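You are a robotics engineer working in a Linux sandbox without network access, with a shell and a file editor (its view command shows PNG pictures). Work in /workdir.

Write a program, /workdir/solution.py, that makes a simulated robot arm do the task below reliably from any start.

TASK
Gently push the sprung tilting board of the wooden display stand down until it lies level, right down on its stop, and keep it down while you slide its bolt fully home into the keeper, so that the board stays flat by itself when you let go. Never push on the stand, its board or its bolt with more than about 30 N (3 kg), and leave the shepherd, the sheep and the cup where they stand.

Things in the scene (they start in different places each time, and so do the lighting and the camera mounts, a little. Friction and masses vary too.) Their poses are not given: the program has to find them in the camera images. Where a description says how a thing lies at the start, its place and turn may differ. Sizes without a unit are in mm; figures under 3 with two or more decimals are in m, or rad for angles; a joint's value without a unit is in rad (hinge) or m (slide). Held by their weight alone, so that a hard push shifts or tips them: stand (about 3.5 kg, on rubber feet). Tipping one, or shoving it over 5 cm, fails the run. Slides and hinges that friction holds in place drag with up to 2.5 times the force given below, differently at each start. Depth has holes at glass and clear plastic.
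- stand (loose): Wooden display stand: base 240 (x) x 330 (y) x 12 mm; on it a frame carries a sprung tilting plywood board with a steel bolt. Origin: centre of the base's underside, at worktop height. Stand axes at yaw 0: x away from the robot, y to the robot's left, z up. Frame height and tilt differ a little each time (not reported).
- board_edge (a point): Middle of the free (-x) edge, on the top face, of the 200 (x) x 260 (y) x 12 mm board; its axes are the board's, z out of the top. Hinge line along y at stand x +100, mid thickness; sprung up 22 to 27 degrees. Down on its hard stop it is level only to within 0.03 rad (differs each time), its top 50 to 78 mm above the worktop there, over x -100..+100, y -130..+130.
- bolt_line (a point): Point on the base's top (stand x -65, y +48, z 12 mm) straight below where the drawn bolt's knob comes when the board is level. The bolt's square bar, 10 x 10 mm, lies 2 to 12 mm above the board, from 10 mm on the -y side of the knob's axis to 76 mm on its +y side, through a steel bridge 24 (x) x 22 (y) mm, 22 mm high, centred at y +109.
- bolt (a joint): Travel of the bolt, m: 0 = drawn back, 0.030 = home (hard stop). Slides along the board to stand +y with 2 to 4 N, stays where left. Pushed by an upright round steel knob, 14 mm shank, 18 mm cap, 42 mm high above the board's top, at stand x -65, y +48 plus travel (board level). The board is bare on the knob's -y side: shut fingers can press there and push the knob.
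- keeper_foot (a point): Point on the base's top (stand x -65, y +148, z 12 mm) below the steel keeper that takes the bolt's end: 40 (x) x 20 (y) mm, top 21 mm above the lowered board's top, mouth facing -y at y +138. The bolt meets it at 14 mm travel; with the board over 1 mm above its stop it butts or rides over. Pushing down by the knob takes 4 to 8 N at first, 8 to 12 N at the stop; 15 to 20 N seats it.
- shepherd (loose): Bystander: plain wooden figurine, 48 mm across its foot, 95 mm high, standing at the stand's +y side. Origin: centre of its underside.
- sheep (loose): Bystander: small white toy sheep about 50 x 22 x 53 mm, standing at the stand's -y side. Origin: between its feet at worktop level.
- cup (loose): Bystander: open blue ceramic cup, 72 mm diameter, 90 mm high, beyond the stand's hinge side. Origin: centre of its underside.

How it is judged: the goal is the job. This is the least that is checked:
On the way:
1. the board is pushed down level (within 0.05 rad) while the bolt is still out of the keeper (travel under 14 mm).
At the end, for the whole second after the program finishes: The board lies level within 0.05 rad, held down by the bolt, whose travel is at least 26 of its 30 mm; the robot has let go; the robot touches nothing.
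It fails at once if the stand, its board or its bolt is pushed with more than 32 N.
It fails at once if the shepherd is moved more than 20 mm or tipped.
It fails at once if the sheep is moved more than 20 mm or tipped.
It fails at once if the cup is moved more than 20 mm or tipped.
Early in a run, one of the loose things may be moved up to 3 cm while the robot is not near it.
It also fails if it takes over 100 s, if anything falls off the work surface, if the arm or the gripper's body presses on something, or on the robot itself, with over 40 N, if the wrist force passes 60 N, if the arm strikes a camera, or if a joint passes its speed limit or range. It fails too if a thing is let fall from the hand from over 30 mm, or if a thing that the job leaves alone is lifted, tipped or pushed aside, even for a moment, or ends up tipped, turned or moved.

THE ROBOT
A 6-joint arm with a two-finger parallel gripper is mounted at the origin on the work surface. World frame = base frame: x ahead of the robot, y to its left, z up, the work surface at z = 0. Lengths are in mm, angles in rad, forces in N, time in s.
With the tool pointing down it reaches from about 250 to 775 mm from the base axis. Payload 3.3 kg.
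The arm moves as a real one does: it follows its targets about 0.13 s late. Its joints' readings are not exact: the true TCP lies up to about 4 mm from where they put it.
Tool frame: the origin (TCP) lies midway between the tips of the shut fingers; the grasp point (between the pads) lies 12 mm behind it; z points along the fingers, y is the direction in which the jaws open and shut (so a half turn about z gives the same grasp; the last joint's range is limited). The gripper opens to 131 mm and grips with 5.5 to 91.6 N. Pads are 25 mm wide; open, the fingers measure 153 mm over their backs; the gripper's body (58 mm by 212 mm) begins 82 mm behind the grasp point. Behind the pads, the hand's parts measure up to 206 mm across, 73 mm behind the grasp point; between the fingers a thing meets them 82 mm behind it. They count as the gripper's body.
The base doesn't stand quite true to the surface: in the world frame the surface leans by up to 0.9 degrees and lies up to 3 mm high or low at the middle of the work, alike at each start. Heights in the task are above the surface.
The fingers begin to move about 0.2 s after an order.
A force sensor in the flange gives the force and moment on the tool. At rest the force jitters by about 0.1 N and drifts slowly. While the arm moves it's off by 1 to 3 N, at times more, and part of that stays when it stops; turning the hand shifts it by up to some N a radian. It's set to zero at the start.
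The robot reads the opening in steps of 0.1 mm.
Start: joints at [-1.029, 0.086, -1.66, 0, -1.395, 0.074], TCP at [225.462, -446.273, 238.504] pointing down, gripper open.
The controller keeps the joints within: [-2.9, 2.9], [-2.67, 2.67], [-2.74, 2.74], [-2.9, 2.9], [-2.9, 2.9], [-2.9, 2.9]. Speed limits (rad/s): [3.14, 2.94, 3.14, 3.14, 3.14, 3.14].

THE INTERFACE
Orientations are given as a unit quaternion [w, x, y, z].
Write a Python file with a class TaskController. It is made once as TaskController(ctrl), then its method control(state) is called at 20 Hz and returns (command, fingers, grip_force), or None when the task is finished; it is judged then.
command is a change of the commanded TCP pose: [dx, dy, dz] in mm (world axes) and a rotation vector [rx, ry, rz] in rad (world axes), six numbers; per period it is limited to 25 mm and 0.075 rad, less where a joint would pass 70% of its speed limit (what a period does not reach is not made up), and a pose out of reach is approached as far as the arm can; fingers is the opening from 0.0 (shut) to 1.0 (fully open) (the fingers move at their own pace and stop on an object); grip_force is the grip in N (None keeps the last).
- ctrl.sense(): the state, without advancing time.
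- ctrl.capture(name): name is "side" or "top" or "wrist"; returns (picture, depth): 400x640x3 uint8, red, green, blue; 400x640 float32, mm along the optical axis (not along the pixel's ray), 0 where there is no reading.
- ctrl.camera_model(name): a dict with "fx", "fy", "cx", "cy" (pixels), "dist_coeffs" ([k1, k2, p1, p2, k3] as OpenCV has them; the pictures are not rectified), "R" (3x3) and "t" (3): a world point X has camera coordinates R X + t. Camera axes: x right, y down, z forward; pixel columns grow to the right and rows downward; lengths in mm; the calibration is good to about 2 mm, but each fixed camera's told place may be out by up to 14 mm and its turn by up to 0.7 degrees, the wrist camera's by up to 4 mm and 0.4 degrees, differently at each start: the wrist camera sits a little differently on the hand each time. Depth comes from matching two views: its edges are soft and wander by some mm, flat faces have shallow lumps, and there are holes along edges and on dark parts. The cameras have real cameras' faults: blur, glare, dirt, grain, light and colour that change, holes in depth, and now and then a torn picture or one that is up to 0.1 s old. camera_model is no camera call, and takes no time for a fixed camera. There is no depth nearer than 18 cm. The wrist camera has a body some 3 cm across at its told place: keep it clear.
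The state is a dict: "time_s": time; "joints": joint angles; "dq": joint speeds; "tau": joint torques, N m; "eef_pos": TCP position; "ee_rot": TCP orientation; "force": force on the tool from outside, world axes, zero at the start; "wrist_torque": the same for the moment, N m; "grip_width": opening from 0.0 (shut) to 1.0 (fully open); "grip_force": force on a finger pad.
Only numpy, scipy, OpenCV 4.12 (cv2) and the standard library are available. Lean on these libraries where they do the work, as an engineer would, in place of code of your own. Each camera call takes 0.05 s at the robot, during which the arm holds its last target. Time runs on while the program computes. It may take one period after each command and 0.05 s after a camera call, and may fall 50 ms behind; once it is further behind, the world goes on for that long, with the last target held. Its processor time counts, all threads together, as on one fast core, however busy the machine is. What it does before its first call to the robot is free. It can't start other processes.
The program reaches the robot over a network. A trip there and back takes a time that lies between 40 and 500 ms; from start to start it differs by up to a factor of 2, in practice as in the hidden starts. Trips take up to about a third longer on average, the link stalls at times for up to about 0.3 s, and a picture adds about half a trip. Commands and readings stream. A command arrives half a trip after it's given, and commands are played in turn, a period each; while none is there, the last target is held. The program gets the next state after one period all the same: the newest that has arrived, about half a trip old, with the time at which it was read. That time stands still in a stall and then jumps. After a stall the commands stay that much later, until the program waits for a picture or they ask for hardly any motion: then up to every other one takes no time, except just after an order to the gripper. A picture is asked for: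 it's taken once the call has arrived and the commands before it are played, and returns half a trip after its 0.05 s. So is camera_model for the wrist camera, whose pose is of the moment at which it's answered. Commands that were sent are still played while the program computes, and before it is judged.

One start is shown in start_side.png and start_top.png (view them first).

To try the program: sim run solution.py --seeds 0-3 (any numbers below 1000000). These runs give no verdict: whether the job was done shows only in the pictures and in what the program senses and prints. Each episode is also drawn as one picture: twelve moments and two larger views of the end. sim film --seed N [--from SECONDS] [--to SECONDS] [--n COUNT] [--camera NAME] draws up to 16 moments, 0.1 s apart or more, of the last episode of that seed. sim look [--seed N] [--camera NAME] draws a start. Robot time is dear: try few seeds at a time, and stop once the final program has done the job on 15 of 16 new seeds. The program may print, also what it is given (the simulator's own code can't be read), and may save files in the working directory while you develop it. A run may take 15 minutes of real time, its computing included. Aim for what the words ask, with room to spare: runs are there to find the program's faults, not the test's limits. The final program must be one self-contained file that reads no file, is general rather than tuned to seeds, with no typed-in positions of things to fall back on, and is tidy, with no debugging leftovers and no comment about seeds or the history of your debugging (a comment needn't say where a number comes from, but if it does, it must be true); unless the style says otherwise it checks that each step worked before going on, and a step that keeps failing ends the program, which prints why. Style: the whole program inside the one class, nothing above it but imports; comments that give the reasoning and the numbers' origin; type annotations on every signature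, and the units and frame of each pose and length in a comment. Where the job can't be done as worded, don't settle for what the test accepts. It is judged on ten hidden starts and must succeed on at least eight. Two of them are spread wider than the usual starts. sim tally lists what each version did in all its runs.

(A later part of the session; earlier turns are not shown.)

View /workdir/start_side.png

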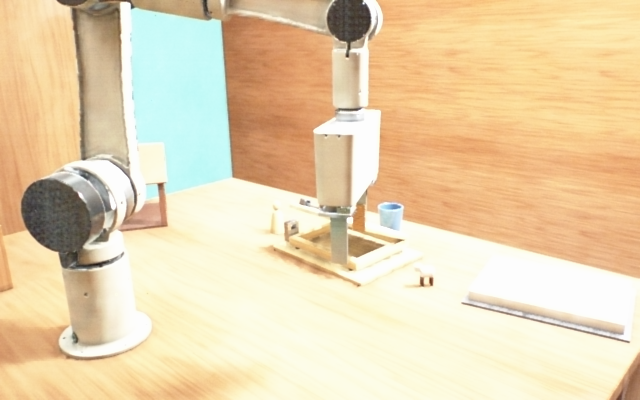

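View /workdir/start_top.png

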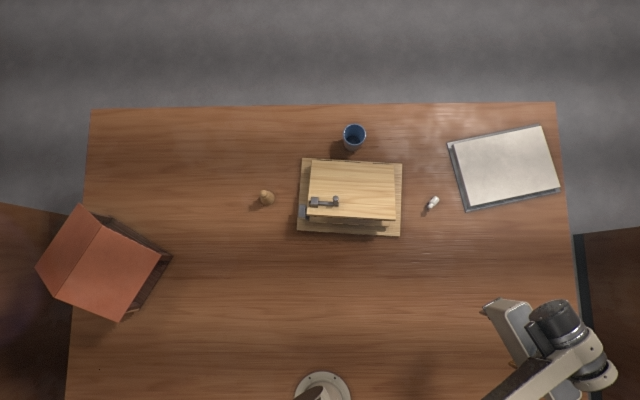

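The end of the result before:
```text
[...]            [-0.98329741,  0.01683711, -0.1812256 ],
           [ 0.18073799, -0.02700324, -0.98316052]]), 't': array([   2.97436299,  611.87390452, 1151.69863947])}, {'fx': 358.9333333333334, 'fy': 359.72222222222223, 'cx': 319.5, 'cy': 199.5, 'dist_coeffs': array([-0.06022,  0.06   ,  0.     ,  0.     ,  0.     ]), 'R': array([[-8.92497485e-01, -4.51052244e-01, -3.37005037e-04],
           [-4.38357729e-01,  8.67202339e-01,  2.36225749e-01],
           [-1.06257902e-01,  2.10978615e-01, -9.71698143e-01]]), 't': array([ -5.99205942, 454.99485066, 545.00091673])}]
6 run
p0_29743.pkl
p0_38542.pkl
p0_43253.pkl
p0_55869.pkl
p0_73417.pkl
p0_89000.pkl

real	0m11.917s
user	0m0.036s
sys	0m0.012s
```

```bash
cd /workdir; cat > util.py <<'E'
import numpy as np, cv2, pickle
def cloud(depth, m):
    K=np.array([[m['fx'],0,m['cx']],[0,m['fy'],m['cy']],[0,0,1]])
    v,u=np.mgrid[:400,:640]
    n=cv2.undistortPoints(np.stack([u,v],-1).reshape(-1,1,2).astype(np.float32),K,m['dist_coeffs']).reshape(400,640,2)
    P=np.dstack([n*depth[...,None],depth])
    W=(P-m['t'])@m['R']; W[depth==0]=np.nan
    return W
def cm(z,lo,hi):
    im=cv2.applyColorMap(np.clip((np.nan_to_num(z)-lo)/(hi-lo)*255,0,255).astype(np.uint8),cv2.COLORMAP_TURBO); im[np.isnan(z)]=0; return im
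E
cat > v0.py <<'E'
from util import *
from scipy.spatial.transform import Rotation as Ro
rows=[]
for k in (38542,55869,89000,43253,73417,29743):
    d=pickle.load(open(f'data/p0_{k}.pkl','rb'));(im,dp),m=d['top'];W=cloud(dp,m)
    rows.append(cv2.resize(np.hstack([im[90:290,200:480,::-1],cm(W[90:290,200:480,2],-20,200)]),None,fx=1.5,fy=1.5))
cv2.imwrite('pics/v.png',np.hstack([np.vstack(rows[:3]),np.vstack(rows[3:])]))
st=d['st'];R=Ro.from_quat(st['ee_rot'],scalar_first=True).as_matrix();m=d['wrist'][1]
print(R, R.T@(-m['R'].T@m['t']-st['eef_pos']), R.T@m['R'].T)
for n in ('top','side'): m=d[n][1];print(-m['R'].T@m['t'])
E
python3 v0.py
```

View /workdir/pics/v.png

```text
[[ 4.50938829e-01 -8.92554778e-01 -3.73963823e-04]
 [-8.92554437e-01 -4.50938984e-01  7.80947566e-04]
 [-8.65673348e-04 -1.83765116e-05 -9.99999625e-01]] [  70.93101483    6.07115334 -184.07284908] [[ 1.27202138e-04 -9.71902311e-01 -2.35384540e-01]
 [ 9.99999941e-01  1.98602386e-04 -2.79627485e-04]
 [ 3.18518531e-04 -2.35384491e-01  9.71902279e-01]]
[ 393.56212145   23.77026533 1243.12192044]
[-420.3580814  -950.27321599  585.62259933]
```

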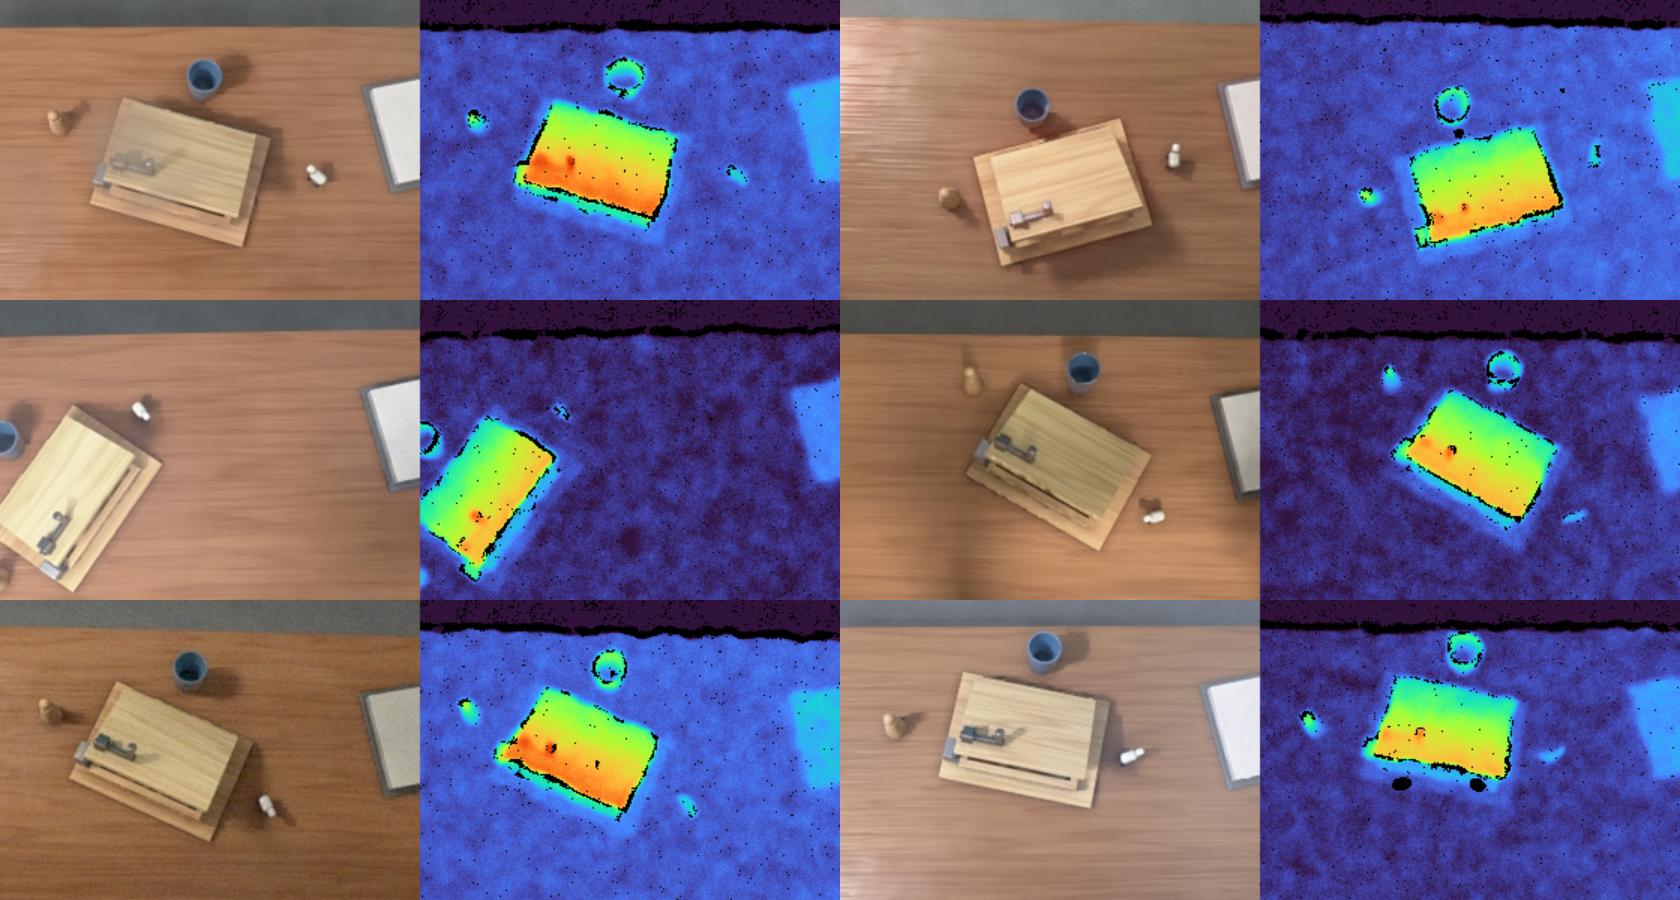

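```bash
cd /workdir; cat > probe1.py <<'E'
import numpy as np, pickle, cv2
from scipy import ndimage
from scipy.spatial.transform import Rotation
class TaskController:
    def __init__(s, ctrl):
        s.c=ctrl; s.g=s.run(); s.rng=np.random.default_rng(0); s.log=[]; s.d={}; s.f=1.0; s.ph=''
    def control(s, st):
        s.st=st
        try: c=next(s.g)
        except StopIteration:
            s.d['log']=s.log; pickle.dump(s.d,open(f'/workdir/data/p1_{s.k}.pkl','wb')); return None
        s.log.append((s.ph,st,s.p.copy()))
        return c,s.f,40.
    def cloud(s,n,key):
        im,depth=s.c.capture(n); m=s.c.camera_model(n); s.d[key]=((im,depth),m,s.st)
        if n=='top': s.k=int(abs(m['t'][0])*1e4)%100000
        K=np.array([[m['fx'],0,m['cx']],[0,m['fy'],m['cy']],[0,0,1]])
        v,u=np.mgrid[:400,:640]
        n=cv2.undistortPoints(np.stack([u,v],-1).reshape(-1,1,2).astype(np.float32),K,m['dist_coeffs']).reshape(400,640,2)
        W=(np.dstack([n*depth[...,None],depth])-m['t'])@m['R']; W[depth==0]=np.nan
        return W
    def board(s,W,tol):
        mask=(W[...,2]>35)&(W[...,2]<200)&(np.hypot(W[...,0],W[...,1])<950)
        lab,n=ndimage.label(mask); cnt=np.bincount(lab.ravel())
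        for i in np.flatnonzero(cnt>1500):
            if i==0: continue
            P=W[lab==i]; S=P[s.rng.choice(len(P),1000)]
            T=S[s.rng.integers(1000,size=(200,3))]; N=np.cross(T[:,1]-T[:,0],T[:,2]-T[:,0]); N/=np.linalg.norm(N,axis=1,keepdims=True)+1e-9
            sc=(abs(S@N.T-(N*T[:,0]).sum(1))<tol).sum(0)*(abs(N[:,2])>.5); b=sc.argmax(); nn=N[b]; c=T[b,0]
            for _ in range(3):
                Q=P[abs((P-c)@nn)<tol]; c=Q.mean(0); nn=np.linalg.eigh(np.cov(Q.T))[1][:,0]
            nn*=np.sign(nn[2]); y=np.cross([0,0,1],nn); y/=np.linalg.norm(y); x=np.cross(y,nn); R=np.c_[x,y,nn]
            L=(Q-c)@R; lo,hi=np.percentile(L,[1,99],axis=0); tilt=np.degrees(np.arccos(nn[2]))
            c=c+R[:,:2]@((lo+hi)/2)[:2]
            print(cnt[i],c.round(1),(hi-lo).round(),round(tilt,2),np.degrees(np.arctan2(x[1],x[0])))
            if 18<tilt<31 and abs(hi-lo-[200,260,0])[:2].max()<30: out=c,R
        return out
    def step(s,p,R=None):
        R=s.R if R is None else R
        c=np.r_[p-s.p,(R*s.R.inv()).as_rotvec()]; s.p=p.copy(); s.R=R; return c
    def move(s,p,R=None,v=200):
        R=s.R if R is None else R
        p0,R0=s.p.copy(),s.R; rv=(R*R0.inv()).as_rotvec()
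        n=int(max(np.linalg.norm(p-p0)/v,np.linalg.norm(rv)/.6,.5)*20)+1
        for i in range(1,n+1):
            a=.5-.5*np.cos(np.pi*i/n); yield s.step(p0+a*(p-p0),Rotation.from_rotvec(a*rv)*R0)
    def wait(s,t):
        for _ in range(int(t*20)): yield np.zeros(6)
    def run(s):
        s.p=s.st['eef_pos'].copy(); s.R=Rotation.from_quat(s.st['ee_rot'],scalar_first=True)
        c,B=s.board(s.cloud('top','top'),6); Z=np.array([0,0,1.]); y=B[:,1]; x=np.cross(y,Z)
        Rt=Rotation.from_matrix(np.c_[x,-y,-Z])
        yield from s.move(s.p+[120,60,100])
        yield from s.move(c+215*Z-55*x,Rt); yield from s.wait(.5)
        c,B=s.board(s.cloud('wrist','w1'),3); y=B[:,1]; x=np.cross(y,Z);Rt=Rotation.from_matrix(np.c_[x,-y,-Z])
        h=c+B@[100,0,-6]; t0=np.arccos(B[2,2])
        def arc(a,up=0): return h+Rotation.from_rotvec(y*a).apply(-165*x+(6+up)*Z+16*y)
        yield from s.move(arc(t0)+80*Z,Rt); yield from s.wait(.5)
        s.cloud('wrist','w2'); s.f=0.
        yield from s.wait(2.)
        s.cloud('wrist','w3')
        yield from s.move(arc(t0)+20*Z,v=60); yield from s.wait(1.)
        f0=s.st['force'].copy(); s.d['f0']=f0; s.d['frame']=(h,np.c_[x,y,Z]); s.ph='arc'
        a=t0+20/165
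        yield from s.move(arc(a))
        while a>0.075 and (s.st['force']-f0)[2]<14:
            a-=.05*15/165; yield s.step(arc(a))
        yield from s.wait(1); s.ph='seat'
        while a>-0.1 and (s.st['force']-f0)[2]<13.5:
            a-=.05*1.5/165; yield s.step(arc(a))
        yield from s.wait(1.5); s.cloud('wrist','w4'); s.ph='slide'
        for i in range(int(52/.15)):
            if np.linalg.norm(s.st['force']-f0)>26: break
            yield s.step(s.p+.15*y+Z*np.clip(((s.st['force']-f0)[2]-15)*.003,-.05,.05))
        yield from s.wait(1.); s.cloud('wrist','w5'); s.ph='out'
        yield from s.move(s.p-3*y+2*Z); yield from s.move(s.p+80*Z,v=60); s.f=1.; yield from s.wait(2); s.cloud('wrist','w6')
E
sim run probe1.py --seeds 0-1; ls data pics
```

```text
seed 0: ran (40.58 s, 0.06 s of it while the program computed)
  peaks (forces smoothed over 0.04 s; joint_speed as a share of its limit): {'wrist_N': 29.81, 'joint_speed': 0.19}
  printed:
    5527 [641.3 -24.5 110.8] [189. 248.  11.] 25.61 -16.885266523043704
    1610 [489.8 738.  172. ] [103. 213.   9.] 32.05 59.734855124352485
    3504 [378.2 558.3 174.1] [ 99. 208.  11.] 30.95 -121.27765400750842
    41057 [631.3 -26.3 114. ] [193. 247.   4.] 25.13 -16.19474331260818
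seed 1: ran (43.13 s, 0.1 s of it while the program computed)
  peaks (forces smoothed over 0.04 s; joint_speed as a share of its limit): {'wrist_N': 32.43, 'joint_speed': 0.2}
  printed:
    4776 [574.7 245.9  90.1] [189. 246.  11.] 23.73 54.26920546199091
    1658 [461.9 749.1 170.6] [112. 206.  10.] 30.7 58.507312906657866
    3538 [359.9 575.7 172. ] [105. 207.  11.] 32.31 -121.0763025308115
    2470 [424.8 472.5 154.5] [22. 36.  5.] 32.33 -120.44719304367521
    42685 [580.6 225.5 101.5] [192. 247.   4.] 24.15 55.249209130779164
seed 0 drawn, picture: /workdir/pics/film_8_0.png
seed 1 drawn, picture: /workdir/pics/film_8_1.png
2 run
data:
p0_29743.pkl
p0_38542.pkl
p0_43253.pkl
p0_55869.pkl
p0_73417.pkl
p0_89000.pkl
p1_38542.pkl
p1_55869.pkl

pics:
film_8_0.png
film_8_1.png
look_1.png
look_2.png
look_3.png
v.png
```

```bash
cd /workdir; cat > v1.py <<'E'
from util import *
np.set_printoptions(suppress=True,precision=2,linewidth=200)
rows=[]
for k in (38542,55869):
    d=pickle.load(open(f'data/p1_{k}.pkl','rb'))
    ks=('w1','w2','w5') if k==38542 else ('w2','w4','w6')
    rows.append(np.hstack([d[w][0][0][...,::-1] for w in ks]))
    rows.append(np.hstack([cm(cloud(d[w][0][1],d[w][1])[...,2],0,200) for w in ks]))
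    h,S=d['frame'];print(d['f0'])
    for i,(ph,st,p) in enumerate(d['log']):
        if ph and i%(3 if ph=='seat' else 8)==0: print(ph,round(st['time_s'],2),(p-h)@S,(st['eef_pos']-h)@S,(st['force']-d['f0'])@S,round(st['grip_width'],3))
cv2.imwrite('pics/v.png',np.vstack(rows))
E
python3 v1.py
```

View /workdir/pics/v.png

View /workdir/pics/film_8_0.png

```text
[-7.08 -1.46  0.04]
arc 11.42 [-145.07   16.     95.03] [-146.74   15.79   95.93] [ 0.19 -0.14  0.12] 0.004
arc 11.88 [-136.62   16.     92.71] [-146.88   15.73   95.18] [ 0.28 -0.23  0.05] 0.004
arc 12.3 [-139.9    16.     87.69] [-137.71   17.48   92.61] [-0.01  0.45 -0.31] 0.004
arc 12.7 [-143.     16.     82.54] [-138.54   15.99   88.36] [ 0.52 -0.19 -0.03] 0.004
arc 13.1 [-145.9    16.     77.29] [-141.92   14.76   83.69] [ 0.72  0.62 -0.17] 0.004
arc 13.45 [-148.62   16.     71.93] [-144.53   14.9    79.35] [ 0.95 -0.52  2.6 ] 0.004
arc 13.89 [-151.13   16.     66.48] [-147.11   15.1    74.14] [ 2.81 -3.58  4.83] 0.004
arc 14.3 [-153.45   16.     60.94] [-149.83   15.22   68.27] [ 3.85 -4.28  4.92] 0.004
arc 14.69 [-155.56   16.     55.32] [-152.02   15.22   62.94] [ 4.12 -4.67  4.87] 0.004
arc 15.1 [-157.47   16.     49.63] [-154.06   15.22   57.48] [ 4.2  -4.27  5.72] 0.004
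arc 15.45 [-159.17   16.     43.87] [-155.55   15.2    53.09] [ 4.65 -4.62  5.67] 0.004
arc 15.9 [-160.66   16.     38.06] [-157.21   15.27   47.76] [ 4.45 -5.13  5.66] 0.004
arc 16.28 [-161.94   16.     32.19] [-158.4    15.35   43.55] [ 3.72 -5.65  6.03] 0.004
arc 16.68 [-163.     16.     26.28] [-159.64   15.38   38.36] [ 3.2  -5.46  6.86] 0.004
arc 17.07 [-163.85   16.     20.34] [-160.86   15.35   32.63] [ 2.93 -5.75  7.42] 0.004
arc 17.5 [-164.11   16.     18.1 ] [-161.94   15.3    26.35] [ 2.07 -6.4   7.34] 0.004
arc 17.89 [-164.11   16.     18.1 ] [-162.46   15.29   22.68] [ 1.61 -5.71  7.79] 0.004
seat 18.29 [-164.12   16.     18.03] [-162.49   15.26   22.63] [ 1.77 -5.79  7.66] 0.004
seat 18.38 [-164.15   16.     17.81] [-162.45   15.29   22.67] [ 1.51 -5.77  7.79] 0.004
seat 18.57 [-164.17   16.     17.58] [-162.46   15.29   22.66] [ 1.71 -5.96  7.99] 0.004
seat 18.75 [-164.19   16.     17.36] [-162.46   15.28   22.67] [ 1.81 -5.88  7.61] 0.004
seat 18.89 [-164.22   16.     17.13] [-162.48   15.27   22.53] [ 1.79 -5.81  7.93] 0.004
seat 19.01 [-164.24   16.     16.91] [-162.5    15.29   22.42] [ 1.65 -5.97  7.45] 0.004
seat 19.18 [-164.26   16.     16.69] [-162.54   15.26   22.03] [ 1.47 -5.9   8.05] 0.004
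seat 19.35 [-164.29   16.     16.46] [-162.59   15.26   21.68] [ 1.53 -5.47  7.58] 0.004
seat 19.48 [-164.31   16.     16.24] [-162.61   15.25   21.5 ] [ 1.34 -5.24  7.32] 0.004
seat 19.6 [-164.33   16.     16.01] [-162.65   15.23   21.32] [ 1.68 -5.02  7.84] 0.004
seat 19.79 [-164.35   16.     15.79] [-162.66   15.23   21.04] [ 1.19 -4.91  8.02] 0.004
seat 19.94 [-164.37   16.     15.57] [-162.69   15.24   20.82] [ 1.29 -4.86  7.93] 0.004
seat 20.09 [-164.39   16.     15.34] [-162.71   15.22   20.59] [ 1.34 -4.74  8.01] 0.004
seat 20.25 [-164.42   16.     15.12] [-162.76   15.25   20.37] [ 1.61 -5.81  7.97] 0.004
seat 20.4 [-164.44   16.     14.89] [-162.78   15.28   20.15] [ 1.52 -6.23  7.95] 0.004
seat 20.53 [-164.46   16.     14.67] [-162.84   15.26   19.89] [ 2.02 -5.79  7.88] 0.004
seat 20.7 [-164.48   16.     14.44] [-162.84   15.25   19.67] [ 1.79 -5.69  7.72] 0.004
seat 20.79 [-164.5    16.     14.22] [-162.85   15.27   19.54] [ 1.79 -5.95  7.83] 0.004
seat 21.0 [-164.51   16.     14.  ] [-162.88   15.24   19.23] [ 1.29 -5.81  8.1 ] 0.004
seat 21.14 [-164.53   16.     13.77] [-162.91   15.23   19.01] [ 1.21 -5.48  8.24] 0.004
seat 21.26 [-164.55   16.     13.55] [-162.92   15.23   18.84] [ 1.5  -5.53  8.12] 0.004
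seat 21.44 [-164.57   16.     13.32] [-162.95   15.22   18.57] [ 1.04 -5.19  8.42] 0.004
seat 21.58 [-164.59   16.     13.1 ] [-162.99   15.22   18.35] [ 0.99 -5.1   7.82] 0.004
seat 21.73 [-164.61   16.     12.87] [-163.     15.2    18.13] [ 1.1 -4.9  7.8] 0.004
seat 21.88 [-164.62   16.     12.65] [-163.03   15.22   17.89] [ 1.   -4.93  8.51] 0.004
seat 22.01 [-164.64   16.     12.42] [-163.05   15.2    17.71] [ 0.93 -4.68  8.26] 0.004
seat 22.15 [-164.66   16.     12.2 ] [-163.08   15.24   17.51] [ 0.86 -5.47  7.97] 0.004
seat 22.15 [-164.67   16.     11.98] [-163.08   15.24   17.51] [ 0.86 -5.47  7.97] 0.004
seat 22.5 [-164.69   16.     11.75] [-163.15   15.25   17.04] [ 1.43 -5.81  8.04] 0.004
seat 22.64 [-164.71   16.     11.53] [-163.16   15.26   16.86] [ 1.13 -6.13  8.12] 0.004
seat 22.78 [-164.72   16.     11.3 ] [-163.18   15.25   16.56] [ 1.52 -6.05  7.78] 0.004
seat 22.95 [-164.74   16.     11.08] [-163.21   15.27   16.31] [ 1.18 -5.88  8.14] 0.004
seat 23.07 [-164.75   16.     10.85] [-163.24   15.23   16.07] [ 1.51 -6.34  8.44] 0.004
seat 23.21 [-164.77   16.     10.63] [-163.24   15.26   15.91] [ 1.22 -6.05  8.06] 0.004
seat 23.35 [-164.78   16.     10.4 ] [-163.28   15.23   15.68] [ 1.29 -5.95  8.17] 0.004
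seat 23.54 [-164.8    16.     10.18] [-163.29   15.24   15.39] [ 1.05 -5.92  8.45] 0.004
seat 23.67 [-164.81   16.      9.95] [-163.3    15.22   15.21] [ 0.87 -6.38  7.98] 0.004
seat 23.81 [-164.82   16.      9.73] [-163.32   15.25   15.  ] [ 1.03 -6.23  8.27] 0.004
seat 23.99 [-164.84   16.      9.5 ] [-163.37   15.24   14.71] [ 1.02 -6.28  8.18] 0.004
seat 24.06 [-164.85   16.      9.28] [-163.35   15.24   14.63] [ 1.07 -6.32  7.88] 0.004
seat 24.29 [-164.86   16.      9.05] [-163.4    15.24   14.29] [ 1.35 -6.37  7.98] 0.004
seat 24.44 [-164.87   16.      8.83] [-163.42   15.23   14.18] [ 1.21 -6.32  8.23] 0.004
seat 24.59 [-164.88   16.      8.61] [-163.42   15.24   14.01] [ 1.25 -6.17  8.87] 0.004
seat 24.75 [-164.9    16.      8.38] [-163.46   15.25   13.6 ] [ 0.7  -6.38  8.3 ] 0.004
seat 24.9 [-164.91   16.      8.16] [-163.46   15.23   13.42] [ 0.88 -6.27  8.36] 0.004
seat 25.01 [-164.92   16.      7.93] [-163.47   15.22   13.18] [ 0.51 -6.41  8.53] 0.004
seat 25.2 [-164.93   16.      7.71] [-163.52   15.22   12.86] [ 0.9  -6.25  8.36] 0.004
seat 25.31 [-164.94   16.      7.48] [-163.52   15.21   12.71] [ 0.9  -6.31  8.65] 0.004
seat 25.48 [-164.95   16.      7.26] [-163.54   15.24   12.44] [ 0.93 -5.97  8.2 ] 0.004
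seat 25.62 [-164.96   16.      7.03] [-163.56   15.2    12.22] [ 0.84 -6.55  8.52] 0.004
seat 25.78 [-164.97   16.      6.81] [-163.57   15.22   11.99] [ 0.88 -5.97  8.67] 0.004
seat 25.78 [-164.98   16.      6.58] [-163.57   15.22   11.99] [ 0.88 -5.97  8.67] 0.004
seat 26.07 [-164.99   16.      6.36] [-163.61   15.22   11.59] [ 0.84 -6.45  8.99] 0.004
seat 26.23 [-165.     16.      6.13] [-163.63   15.21   11.44] [ 0.64 -6.29  8.86] 0.004
seat 26.4 [-165.     16.      5.91] [-163.65   15.22   11.05] [ 0.67 -6.49  8.66] 0.004
seat 26.54 [-165.01   16.      5.68] [-163.68   15.2    10.8 ] [ 0.65 -6.24  8.7 ] 0.004
seat 26.69 [-165.02   16.      5.46] [-163.69   15.2    10.61] [ 0.54 -6.33  8.58] 0.004
seat 26.81 [-165.03   16.      5.23] [-163.68   15.19   10.48] [ 0.52 -6.81  8.52] 0.004
seat 26.92 [-165.03   16.      5.01] [-163.71   15.18   10.26] [ 0.53 -6.57  8.42] 0.004
seat 27.14 [-165.04   16.      4.78] [-163.72   15.17    9.93] [ 0.59 -6.74  8.27] 0.004
seat 27.29 [-165.05   16.      4.56] [-163.73   15.18    9.79] [ 0.64 -6.37  8.47] 0.004
seat 27.44 [-165.05   16.      4.33] [-163.73   15.19    9.56] [ 0.27 -6.31  8.59] 0.004
seat 27.55 [-165.06   16.      4.11] [-163.75   15.17    9.3 ] [ 0.38 -6.35  8.56] 0.004
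seat 27.74 [-165.06   16.      3.88] [-163.76   15.18    9.02] [ 0.39 -6.52  8.48] 0.004
seat 27.88 [-165.07   16.      3.66] [-163.8    15.18    8.82] [ 0.27 -6.51  8.69] 0.004
seat 28.02 [-165.07   16.      3.43] [-163.8    15.17    8.62] [ 0.13 -6.23  8.51] 0.004
seat 28.18 [-165.08   16.      3.21] [-163.79   15.18    8.41] [ 0.28 -6.48  8.71] 0.004
seat 28.33 [-165.08   16.      2.98] [-163.85   15.13    8.11] [ 0.31 -6.24  8.62] 0.004
seat 28.42 [-165.09   16.      2.76] [-163.83   15.16    8.02] [-0.16 -6.3   9.09] 0.004
seat 28.42 [-165.09   16.      2.53] [-163.83   15.16    8.02] [-0.16 -6.3   9.09] 0.004
seat 28.79 [-165.09   16.      2.3 ] [-163.85   15.18    7.53] [ 0.4  -6.04  8.73] 0.004
seat 28.94 [-165.1    16.      2.08] [-163.86   15.18    7.43] [ 0.17 -6.15 10.16] 0.004
seat 29.06 [-165.1    16.      1.85] [-163.86   15.18    7.36] [-0.81 -6.3  12.19] 0.004
seat 29.19 [-165.1    16.      1.63] [-163.85   15.19    7.3 ] [-1.25 -7.   13.44] 0.004
seat 29.4 [-165.1    16.      1.63] [-163.82   15.19    7.24] [-1.67 -7.   15.28] 0.004
seat 29.51 [-165.1    16.      1.63] [-163.81   15.18    7.21] [-2.38 -6.83 16.21] 0.004
seat 29.69 [-165.1    16.      1.63] [-163.85   15.19    7.13] [-2.5  -7.21 17.54] 0.004
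seat 29.82 [-165.1    16.      1.63] [-163.84   15.19    7.13] [-2.64 -7.09 17.78] 0.004
seat 29.99 [-165.1    16.      1.63] [-163.83   15.18    7.14] [-2.73 -6.96 17.47] 0.004
seat 30.11 [-165.1    16.      1.63] [-163.84   15.2     7.11] [-2.57 -7.37 17.38] 0.004
seat 30.15 [-165.1    16.      1.63] [-163.83   15.18    7.13] [-2.75 -7.4  17.65] 0.004
seat 30.45 [-165.1    16.      1.63] [-163.85   15.18    7.13] [-2.7  -7.2  17.61] 0.004
seat 30.57 [-165.1    16.      1.63] [-163.84   15.18    7.14] [-2.73 -7.35 17.49] 0.004
seat 30.73 [-165.1    16.      1.63] [-163.82   15.19    7.16] [-2.53 -7.28 17.58] 0.004
slide 31.82 [-165.1    17.05    1.69] [-163.84   15.19    7.14] [-2.46 -7.06 17.79] 0.004
slide 32.26 [-165.1    18.25    1.75] [-163.83   15.24    7.08] [-2.33 -9.21 19.07] 0.004
slide 32.66 [-165.1    19.3     1.87] [-163.87   15.35    6.93] [ -1.77 -13.15  22.71] 0.004
slide 33.02 [-165.1    19.3     1.87] [-163.86   15.41    6.85] [ -2.23 -15.98  25.04] 0.004
slide 33.45 [-165.1    19.3     1.87] [-163.87   15.4     6.85] [ -2.16 -15.94  25.28] 0.004
out 34.61 [-165.1    18.01    2.73] [-163.87   15.41    6.86] [ -2.04 -16.15  25.18] 0.004
out 35.0 [-165.1    16.3     4.95] [-163.89   15.43    6.84] [ -2.   -16.12  25.07] 0.004
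out 35.38 [-165.1    16.3    28.03] [-163.86   15.44    6.86] [ -1.82 -15.14  25.24] 0.004
out 35.77 [-165.1    16.3    63.87] [-163.74   15.86   19.14] [ 7.58 -2.79  5.72] 0.004
out 36.2 [-165.1   16.3   83.6] [-163.49   16.6    56.51] [ 6.3  -0.35  3.51] 0.004
out 36.59 [-165.1    16.3    83.87] [-163.71   16.57   79.99] [6.14 0.7  2.85] 0.004
out 37.01 [-165.1    16.3    83.87] [-165.64   16.79   82.85] [2.87 1.08 3.93] 0.298
out 37.39 [-165.1    16.3    83.87] [-165.21   17.58   84.23] [2.46 3.27 3.88] 0.961
out 37.77 [-165.1    16.3    83.87] [-165.11   16.76   84.32] [2.09 4.16 4.02] 0.999
out 38.21 [-165.1    16.3    83.87] [-165.05   16.43   84.33] [2.29 4.47 4.23] 0.999
[-1.21  9.69  0.38]
arc 12.85 [-146.39   16.     92.54] [-148.11   15.75   93.58] [ 0.45 -0.1   0.32] 0.004
arc 13.25 [-138.19   16.     90.36] [-148.41   15.93   93.03] [ 0.64 -0.28  0.48] 0.004
arc 13.56 [-141.38   16.     85.28] [-143.86   14.83   90.26] [-0.09 -0.38  0.18] 0.004
arc 14.05 [-144.39   16.     80.08] [-138.87   15.27   88.06] [ 0.05 -0.58  0.22] 0.004
arc 14.43 [-147.2    16.     74.78] [-142.73   17.28   80.85] [ 0.48  0.04 -0.65] 0.004
arc 14.8 [-149.82   16.     69.38] [-146.03   15.95   77.39] [ 0.42 -0.18 -0.25] 0.004
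arc 15.18 [-152.25   16.     63.89] [-148.3    15.76   72.82] [2.   1.48 3.26] 0.004
arc 15.64 [-154.47   16.     58.31] [-151.1    15.74   66.76] [3.81 1.89 2.85] 0.004
arc 16.02 [-156.49   16.     52.66] [-153.13   15.7    62.05] [5.05 2.35 3.22] 0.004
arc 16.41 [-158.3    16.     46.93] [-154.81   15.63   57.62] [5.09 2.22 3.47] 0.004
arc 16.85 [-159.9    16.     41.15] [-156.76   15.59   51.74] [5.34 2.51 3.56] 0.004
arc 17.23 [-161.29   16.     35.3 ] [-158.34   15.59   46.25] [5.17 2.45 4.16] 0.004
arc 17.62 [-162.47   16.     29.42] [-159.74   15.55   40.73] [4.99 2.94 4.39] 0.004
arc 17.97 [-163.43   16.     23.49] [-160.89   15.54   35.61] [4.98 2.57 4.98] 0.004
arc 18.44 [-164.09   16.     18.28] [-162.21   15.52   28.61] [4.27 2.88 6.01] 0.004
arc 18.85 [-164.09   16.     18.28] [-163.1    15.52   22.57] [4.32 2.25 6.16] 0.004
arc 19.23 [-164.09   16.     18.28] [-163.24   15.49   21.4 ] [3.41 2.21 5.9 ] 0.004
seat 19.43 [-164.11   16.     18.13] [-163.24   15.51   21.38] [3.46 2.35 6.16] 0.004
seat 19.64 [-164.14   16.     17.91] [-163.24   15.52   21.38] [3.22 2.01 6.19] 0.004
seat 19.78 [-164.16   16.     17.68] [-163.23   15.5    21.38] [3.32 2.33 6.19] 0.004
seat 19.91 [-164.18   16.     17.46] [-163.25   15.5    21.39] [3.29 2.09 5.89] 0.004
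seat 20.08 [-164.21   16.     17.24] [-163.26   15.48   21.35] [2.91 2.67 6.3 ] 0.004
seat 20.2 [-164.23   16.     17.01] [-163.28   15.52   21.14] [3.48 2.35 6.58] 0.004
seat 20.38 [-164.25   16.     16.79] [-163.3    15.53   20.69] [3.35 1.44 6.27] 0.004
seat 20.5 [-164.28   16.     16.56] [-163.34   15.53   20.51] [3.08 1.63 5.96] 0.004
seat 20.68 [-164.3    16.     16.34] [-163.36   15.54   20.24] [2.74 1.24 6.24] 0.004
seat 20.85 [-164.32   16.     16.12] [-163.43   15.49   19.99] [3.23 2.46 6.07] 0.004
seat 20.98 [-164.34   16.     15.89] [-163.41   15.5    19.81] [3.46 2.14 6.07] 0.004
seat 21.15 [-164.36   16.     15.67] [-163.46   15.51   19.54] [3.28 2.26 5.79] 0.004
seat 21.22 [-164.39   16.     15.44] [-163.46   15.5    19.45] [3.39 2.12 6.33] 0.004
seat 21.44 [-164.41   16.     15.22] [-163.5    15.49   19.14] [3.23 2.51 6.18] 0.004
seat 21.6 [-164.43   16.     15.  ] [-163.54   15.48   18.87] [3.18 2.45 6.13] 0.004
seat 21.71 [-164.45   16.     14.77] [-163.55   15.49   18.73] [3.3  2.54 6.41] 0.004
seat 21.88 [-164.47   16.     14.55] [-163.59   15.49   18.44] [3.55 2.47 6.37] 0.004
seat 22.02 [-164.49   16.     14.32] [-163.61   15.5    18.18] [3.24 2.6  6.39] 0.004
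seat 22.18 [-164.51   16.     14.1 ] [-163.64   15.49   17.97] [3.54 2.58 6.44] 0.004
seat 22.35 [-164.53   16.     13.87] [-163.67   15.5    17.77] [3.2  2.31 6.66] 0.004
seat 22.44 [-164.54   16.     13.65] [-163.67   15.5    17.62] [3.47 2.21 6.46] 0.004
seat 22.65 [-164.56   16.     13.43] [-163.68   15.5    17.31] [3.05 2.6  6.34] 0.004
seat 22.79 [-164.58   16.     13.2 ] [-163.72   15.5    17.08] [3.44 2.34 6.51] 0.004
seat 22.94 [-164.6    16.     12.98] [-163.75   15.5    16.86] [3.76 2.52 6.46] 0.004
seat 23.07 [-164.62   16.     12.75] [-163.77   15.5    16.67] [3.83 2.69 6.51] 0.004
seat 23.16 [-164.63   16.     12.53] [-163.78   15.48   16.55] [3.31 2.27 6.76] 0.004
seat 23.39 [-164.65   16.     12.3 ] [-163.82   15.48   16.2 ] [3.25 2.43 6.57] 0.004
seat 23.54 [-164.67   16.     12.08] [-163.83   15.49   15.97] [3.43 2.64 6.73] 0.004
seat 23.69 [-164.68   16.     11.85] [-163.86   15.5    15.76] [3.57 2.45 6.42] 0.004
seat 23.8 [-164.7    16.     11.63] [-163.86   15.48   15.62] [3.37 2.42 6.61] 0.004
seat 23.99 [-164.71   16.     11.4 ] [-163.92   15.5    15.27] [3.56 2.53 6.43] 0.004
seat 24.12 [-164.73   16.     11.18] [-163.94   15.48   15.09] [3.27 2.22 6.26] 0.004
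seat 24.29 [-164.75   16.     10.96] [-163.94   15.47   14.83] [3.01 2.43 6.59] 0.004
seat 24.44 [-164.76   16.     10.73] [-163.94   15.48   14.63] [3.23 2.41 6.33] 0.004
seat 24.59 [-164.77   16.     10.51] [-163.98   15.47   14.4 ] [3.04 2.36 6.2 ] 0.004
seat 24.69 [-164.79   16.     10.28] [-163.98   15.47   14.26] [3.25 2.49 6.37] 0.004
seat 24.9 [-164.8    16.     10.06] [-164.     15.5    13.93] [3.23 2.59 6.24] 0.004
seat 25.04 [-164.82   16.      9.83] [-164.04   15.48   13.71] [3.06 2.45 6.87] 0.004
seat 25.16 [-164.83   16.      9.61] [-164.05   15.48   13.55] [3.26 2.23 6.56] 0.004
seat 25.26 [-164.84   16.      9.38] [-164.08   15.5    13.38] [3.14 2.22 6.82] 0.004
seat 25.48 [-164.85   16.      9.16] [-164.08   15.48   13.09] [2.97 2.27 6.53] 0.004
seat 25.62 [-164.87   16.      8.93] [-164.08   15.47   12.93] [3.06 2.23 6.57] 0.004
seat 25.8 [-164.88   16.      8.71] [-164.13   15.48   12.6 ] [3.19 2.34 6.7 ] 0.004
seat 25.94 [-164.89   16.      8.48] [-164.13   15.48   12.36] [3.18 2.32 7.04] 0.004
seat 26.07 [-164.9    16.      8.26] [-164.14   15.47   12.18] [3.12 1.98 6.83] 0.004
seat 26.23 [-164.91   16.      8.03] [-164.17   15.49   11.94] [3.   2.33 6.65] 0.004
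seat 26.39 [-164.92   16.      7.81] [-164.19   15.48   11.7 ] [2.87 2.3  6.6 ] 0.004
seat 26.54 [-164.93   16.      7.58] [-164.2    15.47   11.47] [2.9  2.36 6.41] 0.004
seat 26.69 [-164.94   16.      7.36] [-164.23   15.46   11.2 ] [2.61 2.5  7.03] 0.004
seat 26.8 [-164.95   16.      7.13] [-164.23   15.48   11.04] [2.39 2.29 6.95] 0.004
seat 26.96 [-164.96   16.      6.91] [-164.23   15.47   10.86] [2.69 2.21 6.71] 0.004
seat 27.15 [-164.97   16.      6.68] [-164.25   15.48   10.62] [2.41 2.16 6.76] 0.004
seat 27.28 [-164.98   16.      6.46] [-164.27   15.46   10.42] [2.37 2.24 6.65] 0.004
seat 27.43 [-164.99   16.      6.23] [-164.26   15.48   10.18] [2.78 2.19 6.8 ] 0.004
seat 27.52 [-165.     16.      6.01] [-164.3    15.47   10.01] [2.46 2.14 6.77] 0.004
seat 27.75 [-165.01   16.      5.78] [-164.32   15.49    9.63] [2.66 2.37 6.86] 0.004
seat 27.88 [-165.02   16.      5.56] [-164.32   15.48    9.44] [2.5  2.47 6.52] 0.004
seat 28.05 [-165.02   16.      5.33] [-164.32   15.46    9.2 ] [2.92 2.11 6.89] 0.004
seat 28.18 [-165.03   16.      5.11] [-164.34   15.49    9.04] [2.56 1.93 6.86] 0.004
seat 28.34 [-165.04   16.      4.88] [-164.36   15.46    8.82] [2.71 1.9  6.8 ] 0.004
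seat 28.5 [-165.04   16.      4.66] [-164.39   15.46    8.5 ] [2.64 2.01 7.02] 0.004
seat 28.63 [-165.05   16.      4.43] [-164.39   15.47    8.32] [2.46 2.18 6.94] 0.004
seat 28.78 [-165.06   16.      4.21] [-164.37   15.47    8.11] [2.6  1.94 6.78] 0.004
seat 28.91 [-165.06   16.      3.98] [-164.41   15.48    7.91] [2.3  2.1  6.96] 0.004
seat 29.07 [-165.07   16.      3.76] [-164.41   15.47    7.68] [2.42 2.17 7.06] 0.004
seat 29.23 [-165.07   16.      3.53] [-164.44   15.48    7.42] [2.37 1.8  6.86] 0.004
seat 29.39 [-165.08   16.      3.31] [-164.43   15.47    7.19] [2.75 2.13 7.23] 0.004
seat 29.54 [-165.08   16.      3.08] [-164.43   15.47    6.98] [2.47 2.06 7.13] 0.004
seat 29.67 [-165.08   16.      2.86] [-164.43   15.47    6.81] [2.74 2.13 7.12] 0.004
seat 29.82 [-165.09   16.      2.63] [-164.44   15.48    6.6 ] [2.3  2.33 6.86] 0.004
seat 29.97 [-165.09   16.      2.41] [-164.47   15.46    6.34] [2.48 2.18 7.34] 0.004
seat 30.13 [-165.09   16.      2.18] [-164.47   15.47    6.11] [2.25 2.24 6.93] 0.004
seat 30.29 [-165.1    16.      1.96] [-164.47   15.47    5.92] [1.98 2.06 7.48] 0.004
seat 30.38 [-165.1    16.      1.73] [-164.5    15.47    5.77] [2.45 2.23 7.48] 0.004
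seat 30.57 [-165.1    16.      1.51] [-164.51   15.47    5.43] [2.38 2.01 7.22] 0.004
seat 30.73 [-165.1    16.      1.28] [-164.51   15.47    5.22] [2.14 2.14 7.41] 0.004
seat 30.81 [-165.11   16.      1.06] [-164.5    15.47    5.12] [1.92 2.19 7.72] 0.004
seat 31.03 [-165.11   16.      0.83] [-164.54   15.48    4.74] [1.78 1.95 7.51] 0.004
seat 31.18 [-165.11   16.      0.61] [-164.53   15.48    4.55] [1.85 1.92 7.86] 0.004
seat 31.33 [-165.11   16.      0.38] [-164.53   15.46    4.49] [1.33 2.34 9.26] 0.004
seat 31.47 [-165.11   16.      0.16] [-164.52   15.45    4.47] [ 0.69  2.66 10.73] 0.004
seat 31.63 [-165.11   16.     -0.07] [-164.49   15.46    4.38] [ 0.26  3.21 13.31] 0.004
seat 31.77 [-165.11   16.     -0.07] [-164.5    15.45    4.34] [-0.4   3.16 14.3 ] 0.004
seat 31.9 [-165.11   16.     -0.07] [-164.5    15.46    4.29] [-1.08  3.7  15.6 ] 0.004
seat 32.1 [-165.11   16.     -0.07] [-164.5    15.44    4.22] [-1.5   4.21 17.14] 0.004
seat 32.23 [-165.11   16.     -0.07] [-164.5    15.46    4.21] [-1.5   4.14 17.87] 0.004
seat 32.38 [-165.11   16.     -0.07] [-164.5    15.45    4.22] [-1.14  4.19 17.51] 0.004
seat 32.54 [-165.11   16.     -0.07] [-164.49   15.43    4.25] [-1.23  4.22 17.76] 0.004
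seat 32.69 [-165.11   16.     -0.07] [-164.49   15.42    4.24] [-1.74  4.23 17.48] 0.004
seat 32.78 [-165.11   16.     -0.07] [-164.51   15.47    4.2 ] [-1.57  4.4  17.46] 0.004
seat 32.95 [-165.11   16.     -0.07] [-164.5    15.45    4.21] [-1.51  4.49 17.75] 0.004
seat 33.15 [-165.11   16.     -0.07] [-164.52   15.47    4.2 ] [-1.49  4.15 17.75] 0.004
slide 34.09 [-165.11   16.3    -0.05] [-164.51   15.46    4.2 ] [-1.74  4.21 17.64] 0.004
slide 34.52 [-165.11   17.5     0.01] [-164.48   15.45    4.23] [-0.84  3.96 18.09] 0.004
slide 34.9 [-165.11   18.7     0.18] [-164.52   15.48    3.98] [-0.54  3.8  24.7 ] 0.004
slide 35.31 [-165.11   18.85    0.21] [-164.54   15.46    3.78] [ 0.27  3.59 31.25] 0.004
slide 35.7 [-165.11   18.85    0.21] [-164.58   15.47    3.72] [ 0.3   3.58 32.36] 0.004
out 36.93 [-165.11   18.33    0.56] [-164.56   15.46    3.72] [ 0.38  3.74 32.4 ] 0.004
out 37.31 [-165.11   15.85    2.21] [-164.56   15.49    3.72] [ 0.51  3.57 32.2 ] 0.004
out 37.72 [-165.11   15.85   18.32] [-164.56   15.47    3.72] [ 0.64  3.54 32.1 ] 0.004
out 38.14 [-165.11   15.85   53.68] [-165.05   15.7     8.88] [ 6.16 -0.81  6.14] 0.004
out 38.52 [-165.11   15.85   79.8 ] [-165.39   15.94   38.39] [ 6.65 -0.53  3.55] 0.004
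out 38.92 [-165.11   15.85   82.21] [-165.69   16.13   70.36] [ 4.61 -0.    1.59] 0.004
out 39.3 [-165.11   15.85   82.21] [-165.32   15.83   81.84] [ 2.52 -0.18  2.95] 0.01
out 39.71 [-165.11   15.85   82.21] [-165.57   15.95   82.48] [1.52 1.4  3.02] 0.684
out 40.11 [-165.11   15.85   82.21] [-165.54   15.95   82.53] [1.47 2.71 3.02] 0.999
out 40.54 [-165.11   15.85   82.21] [-165.56   15.85   82.57] [2.14 3.02 2.36] 0.999
```

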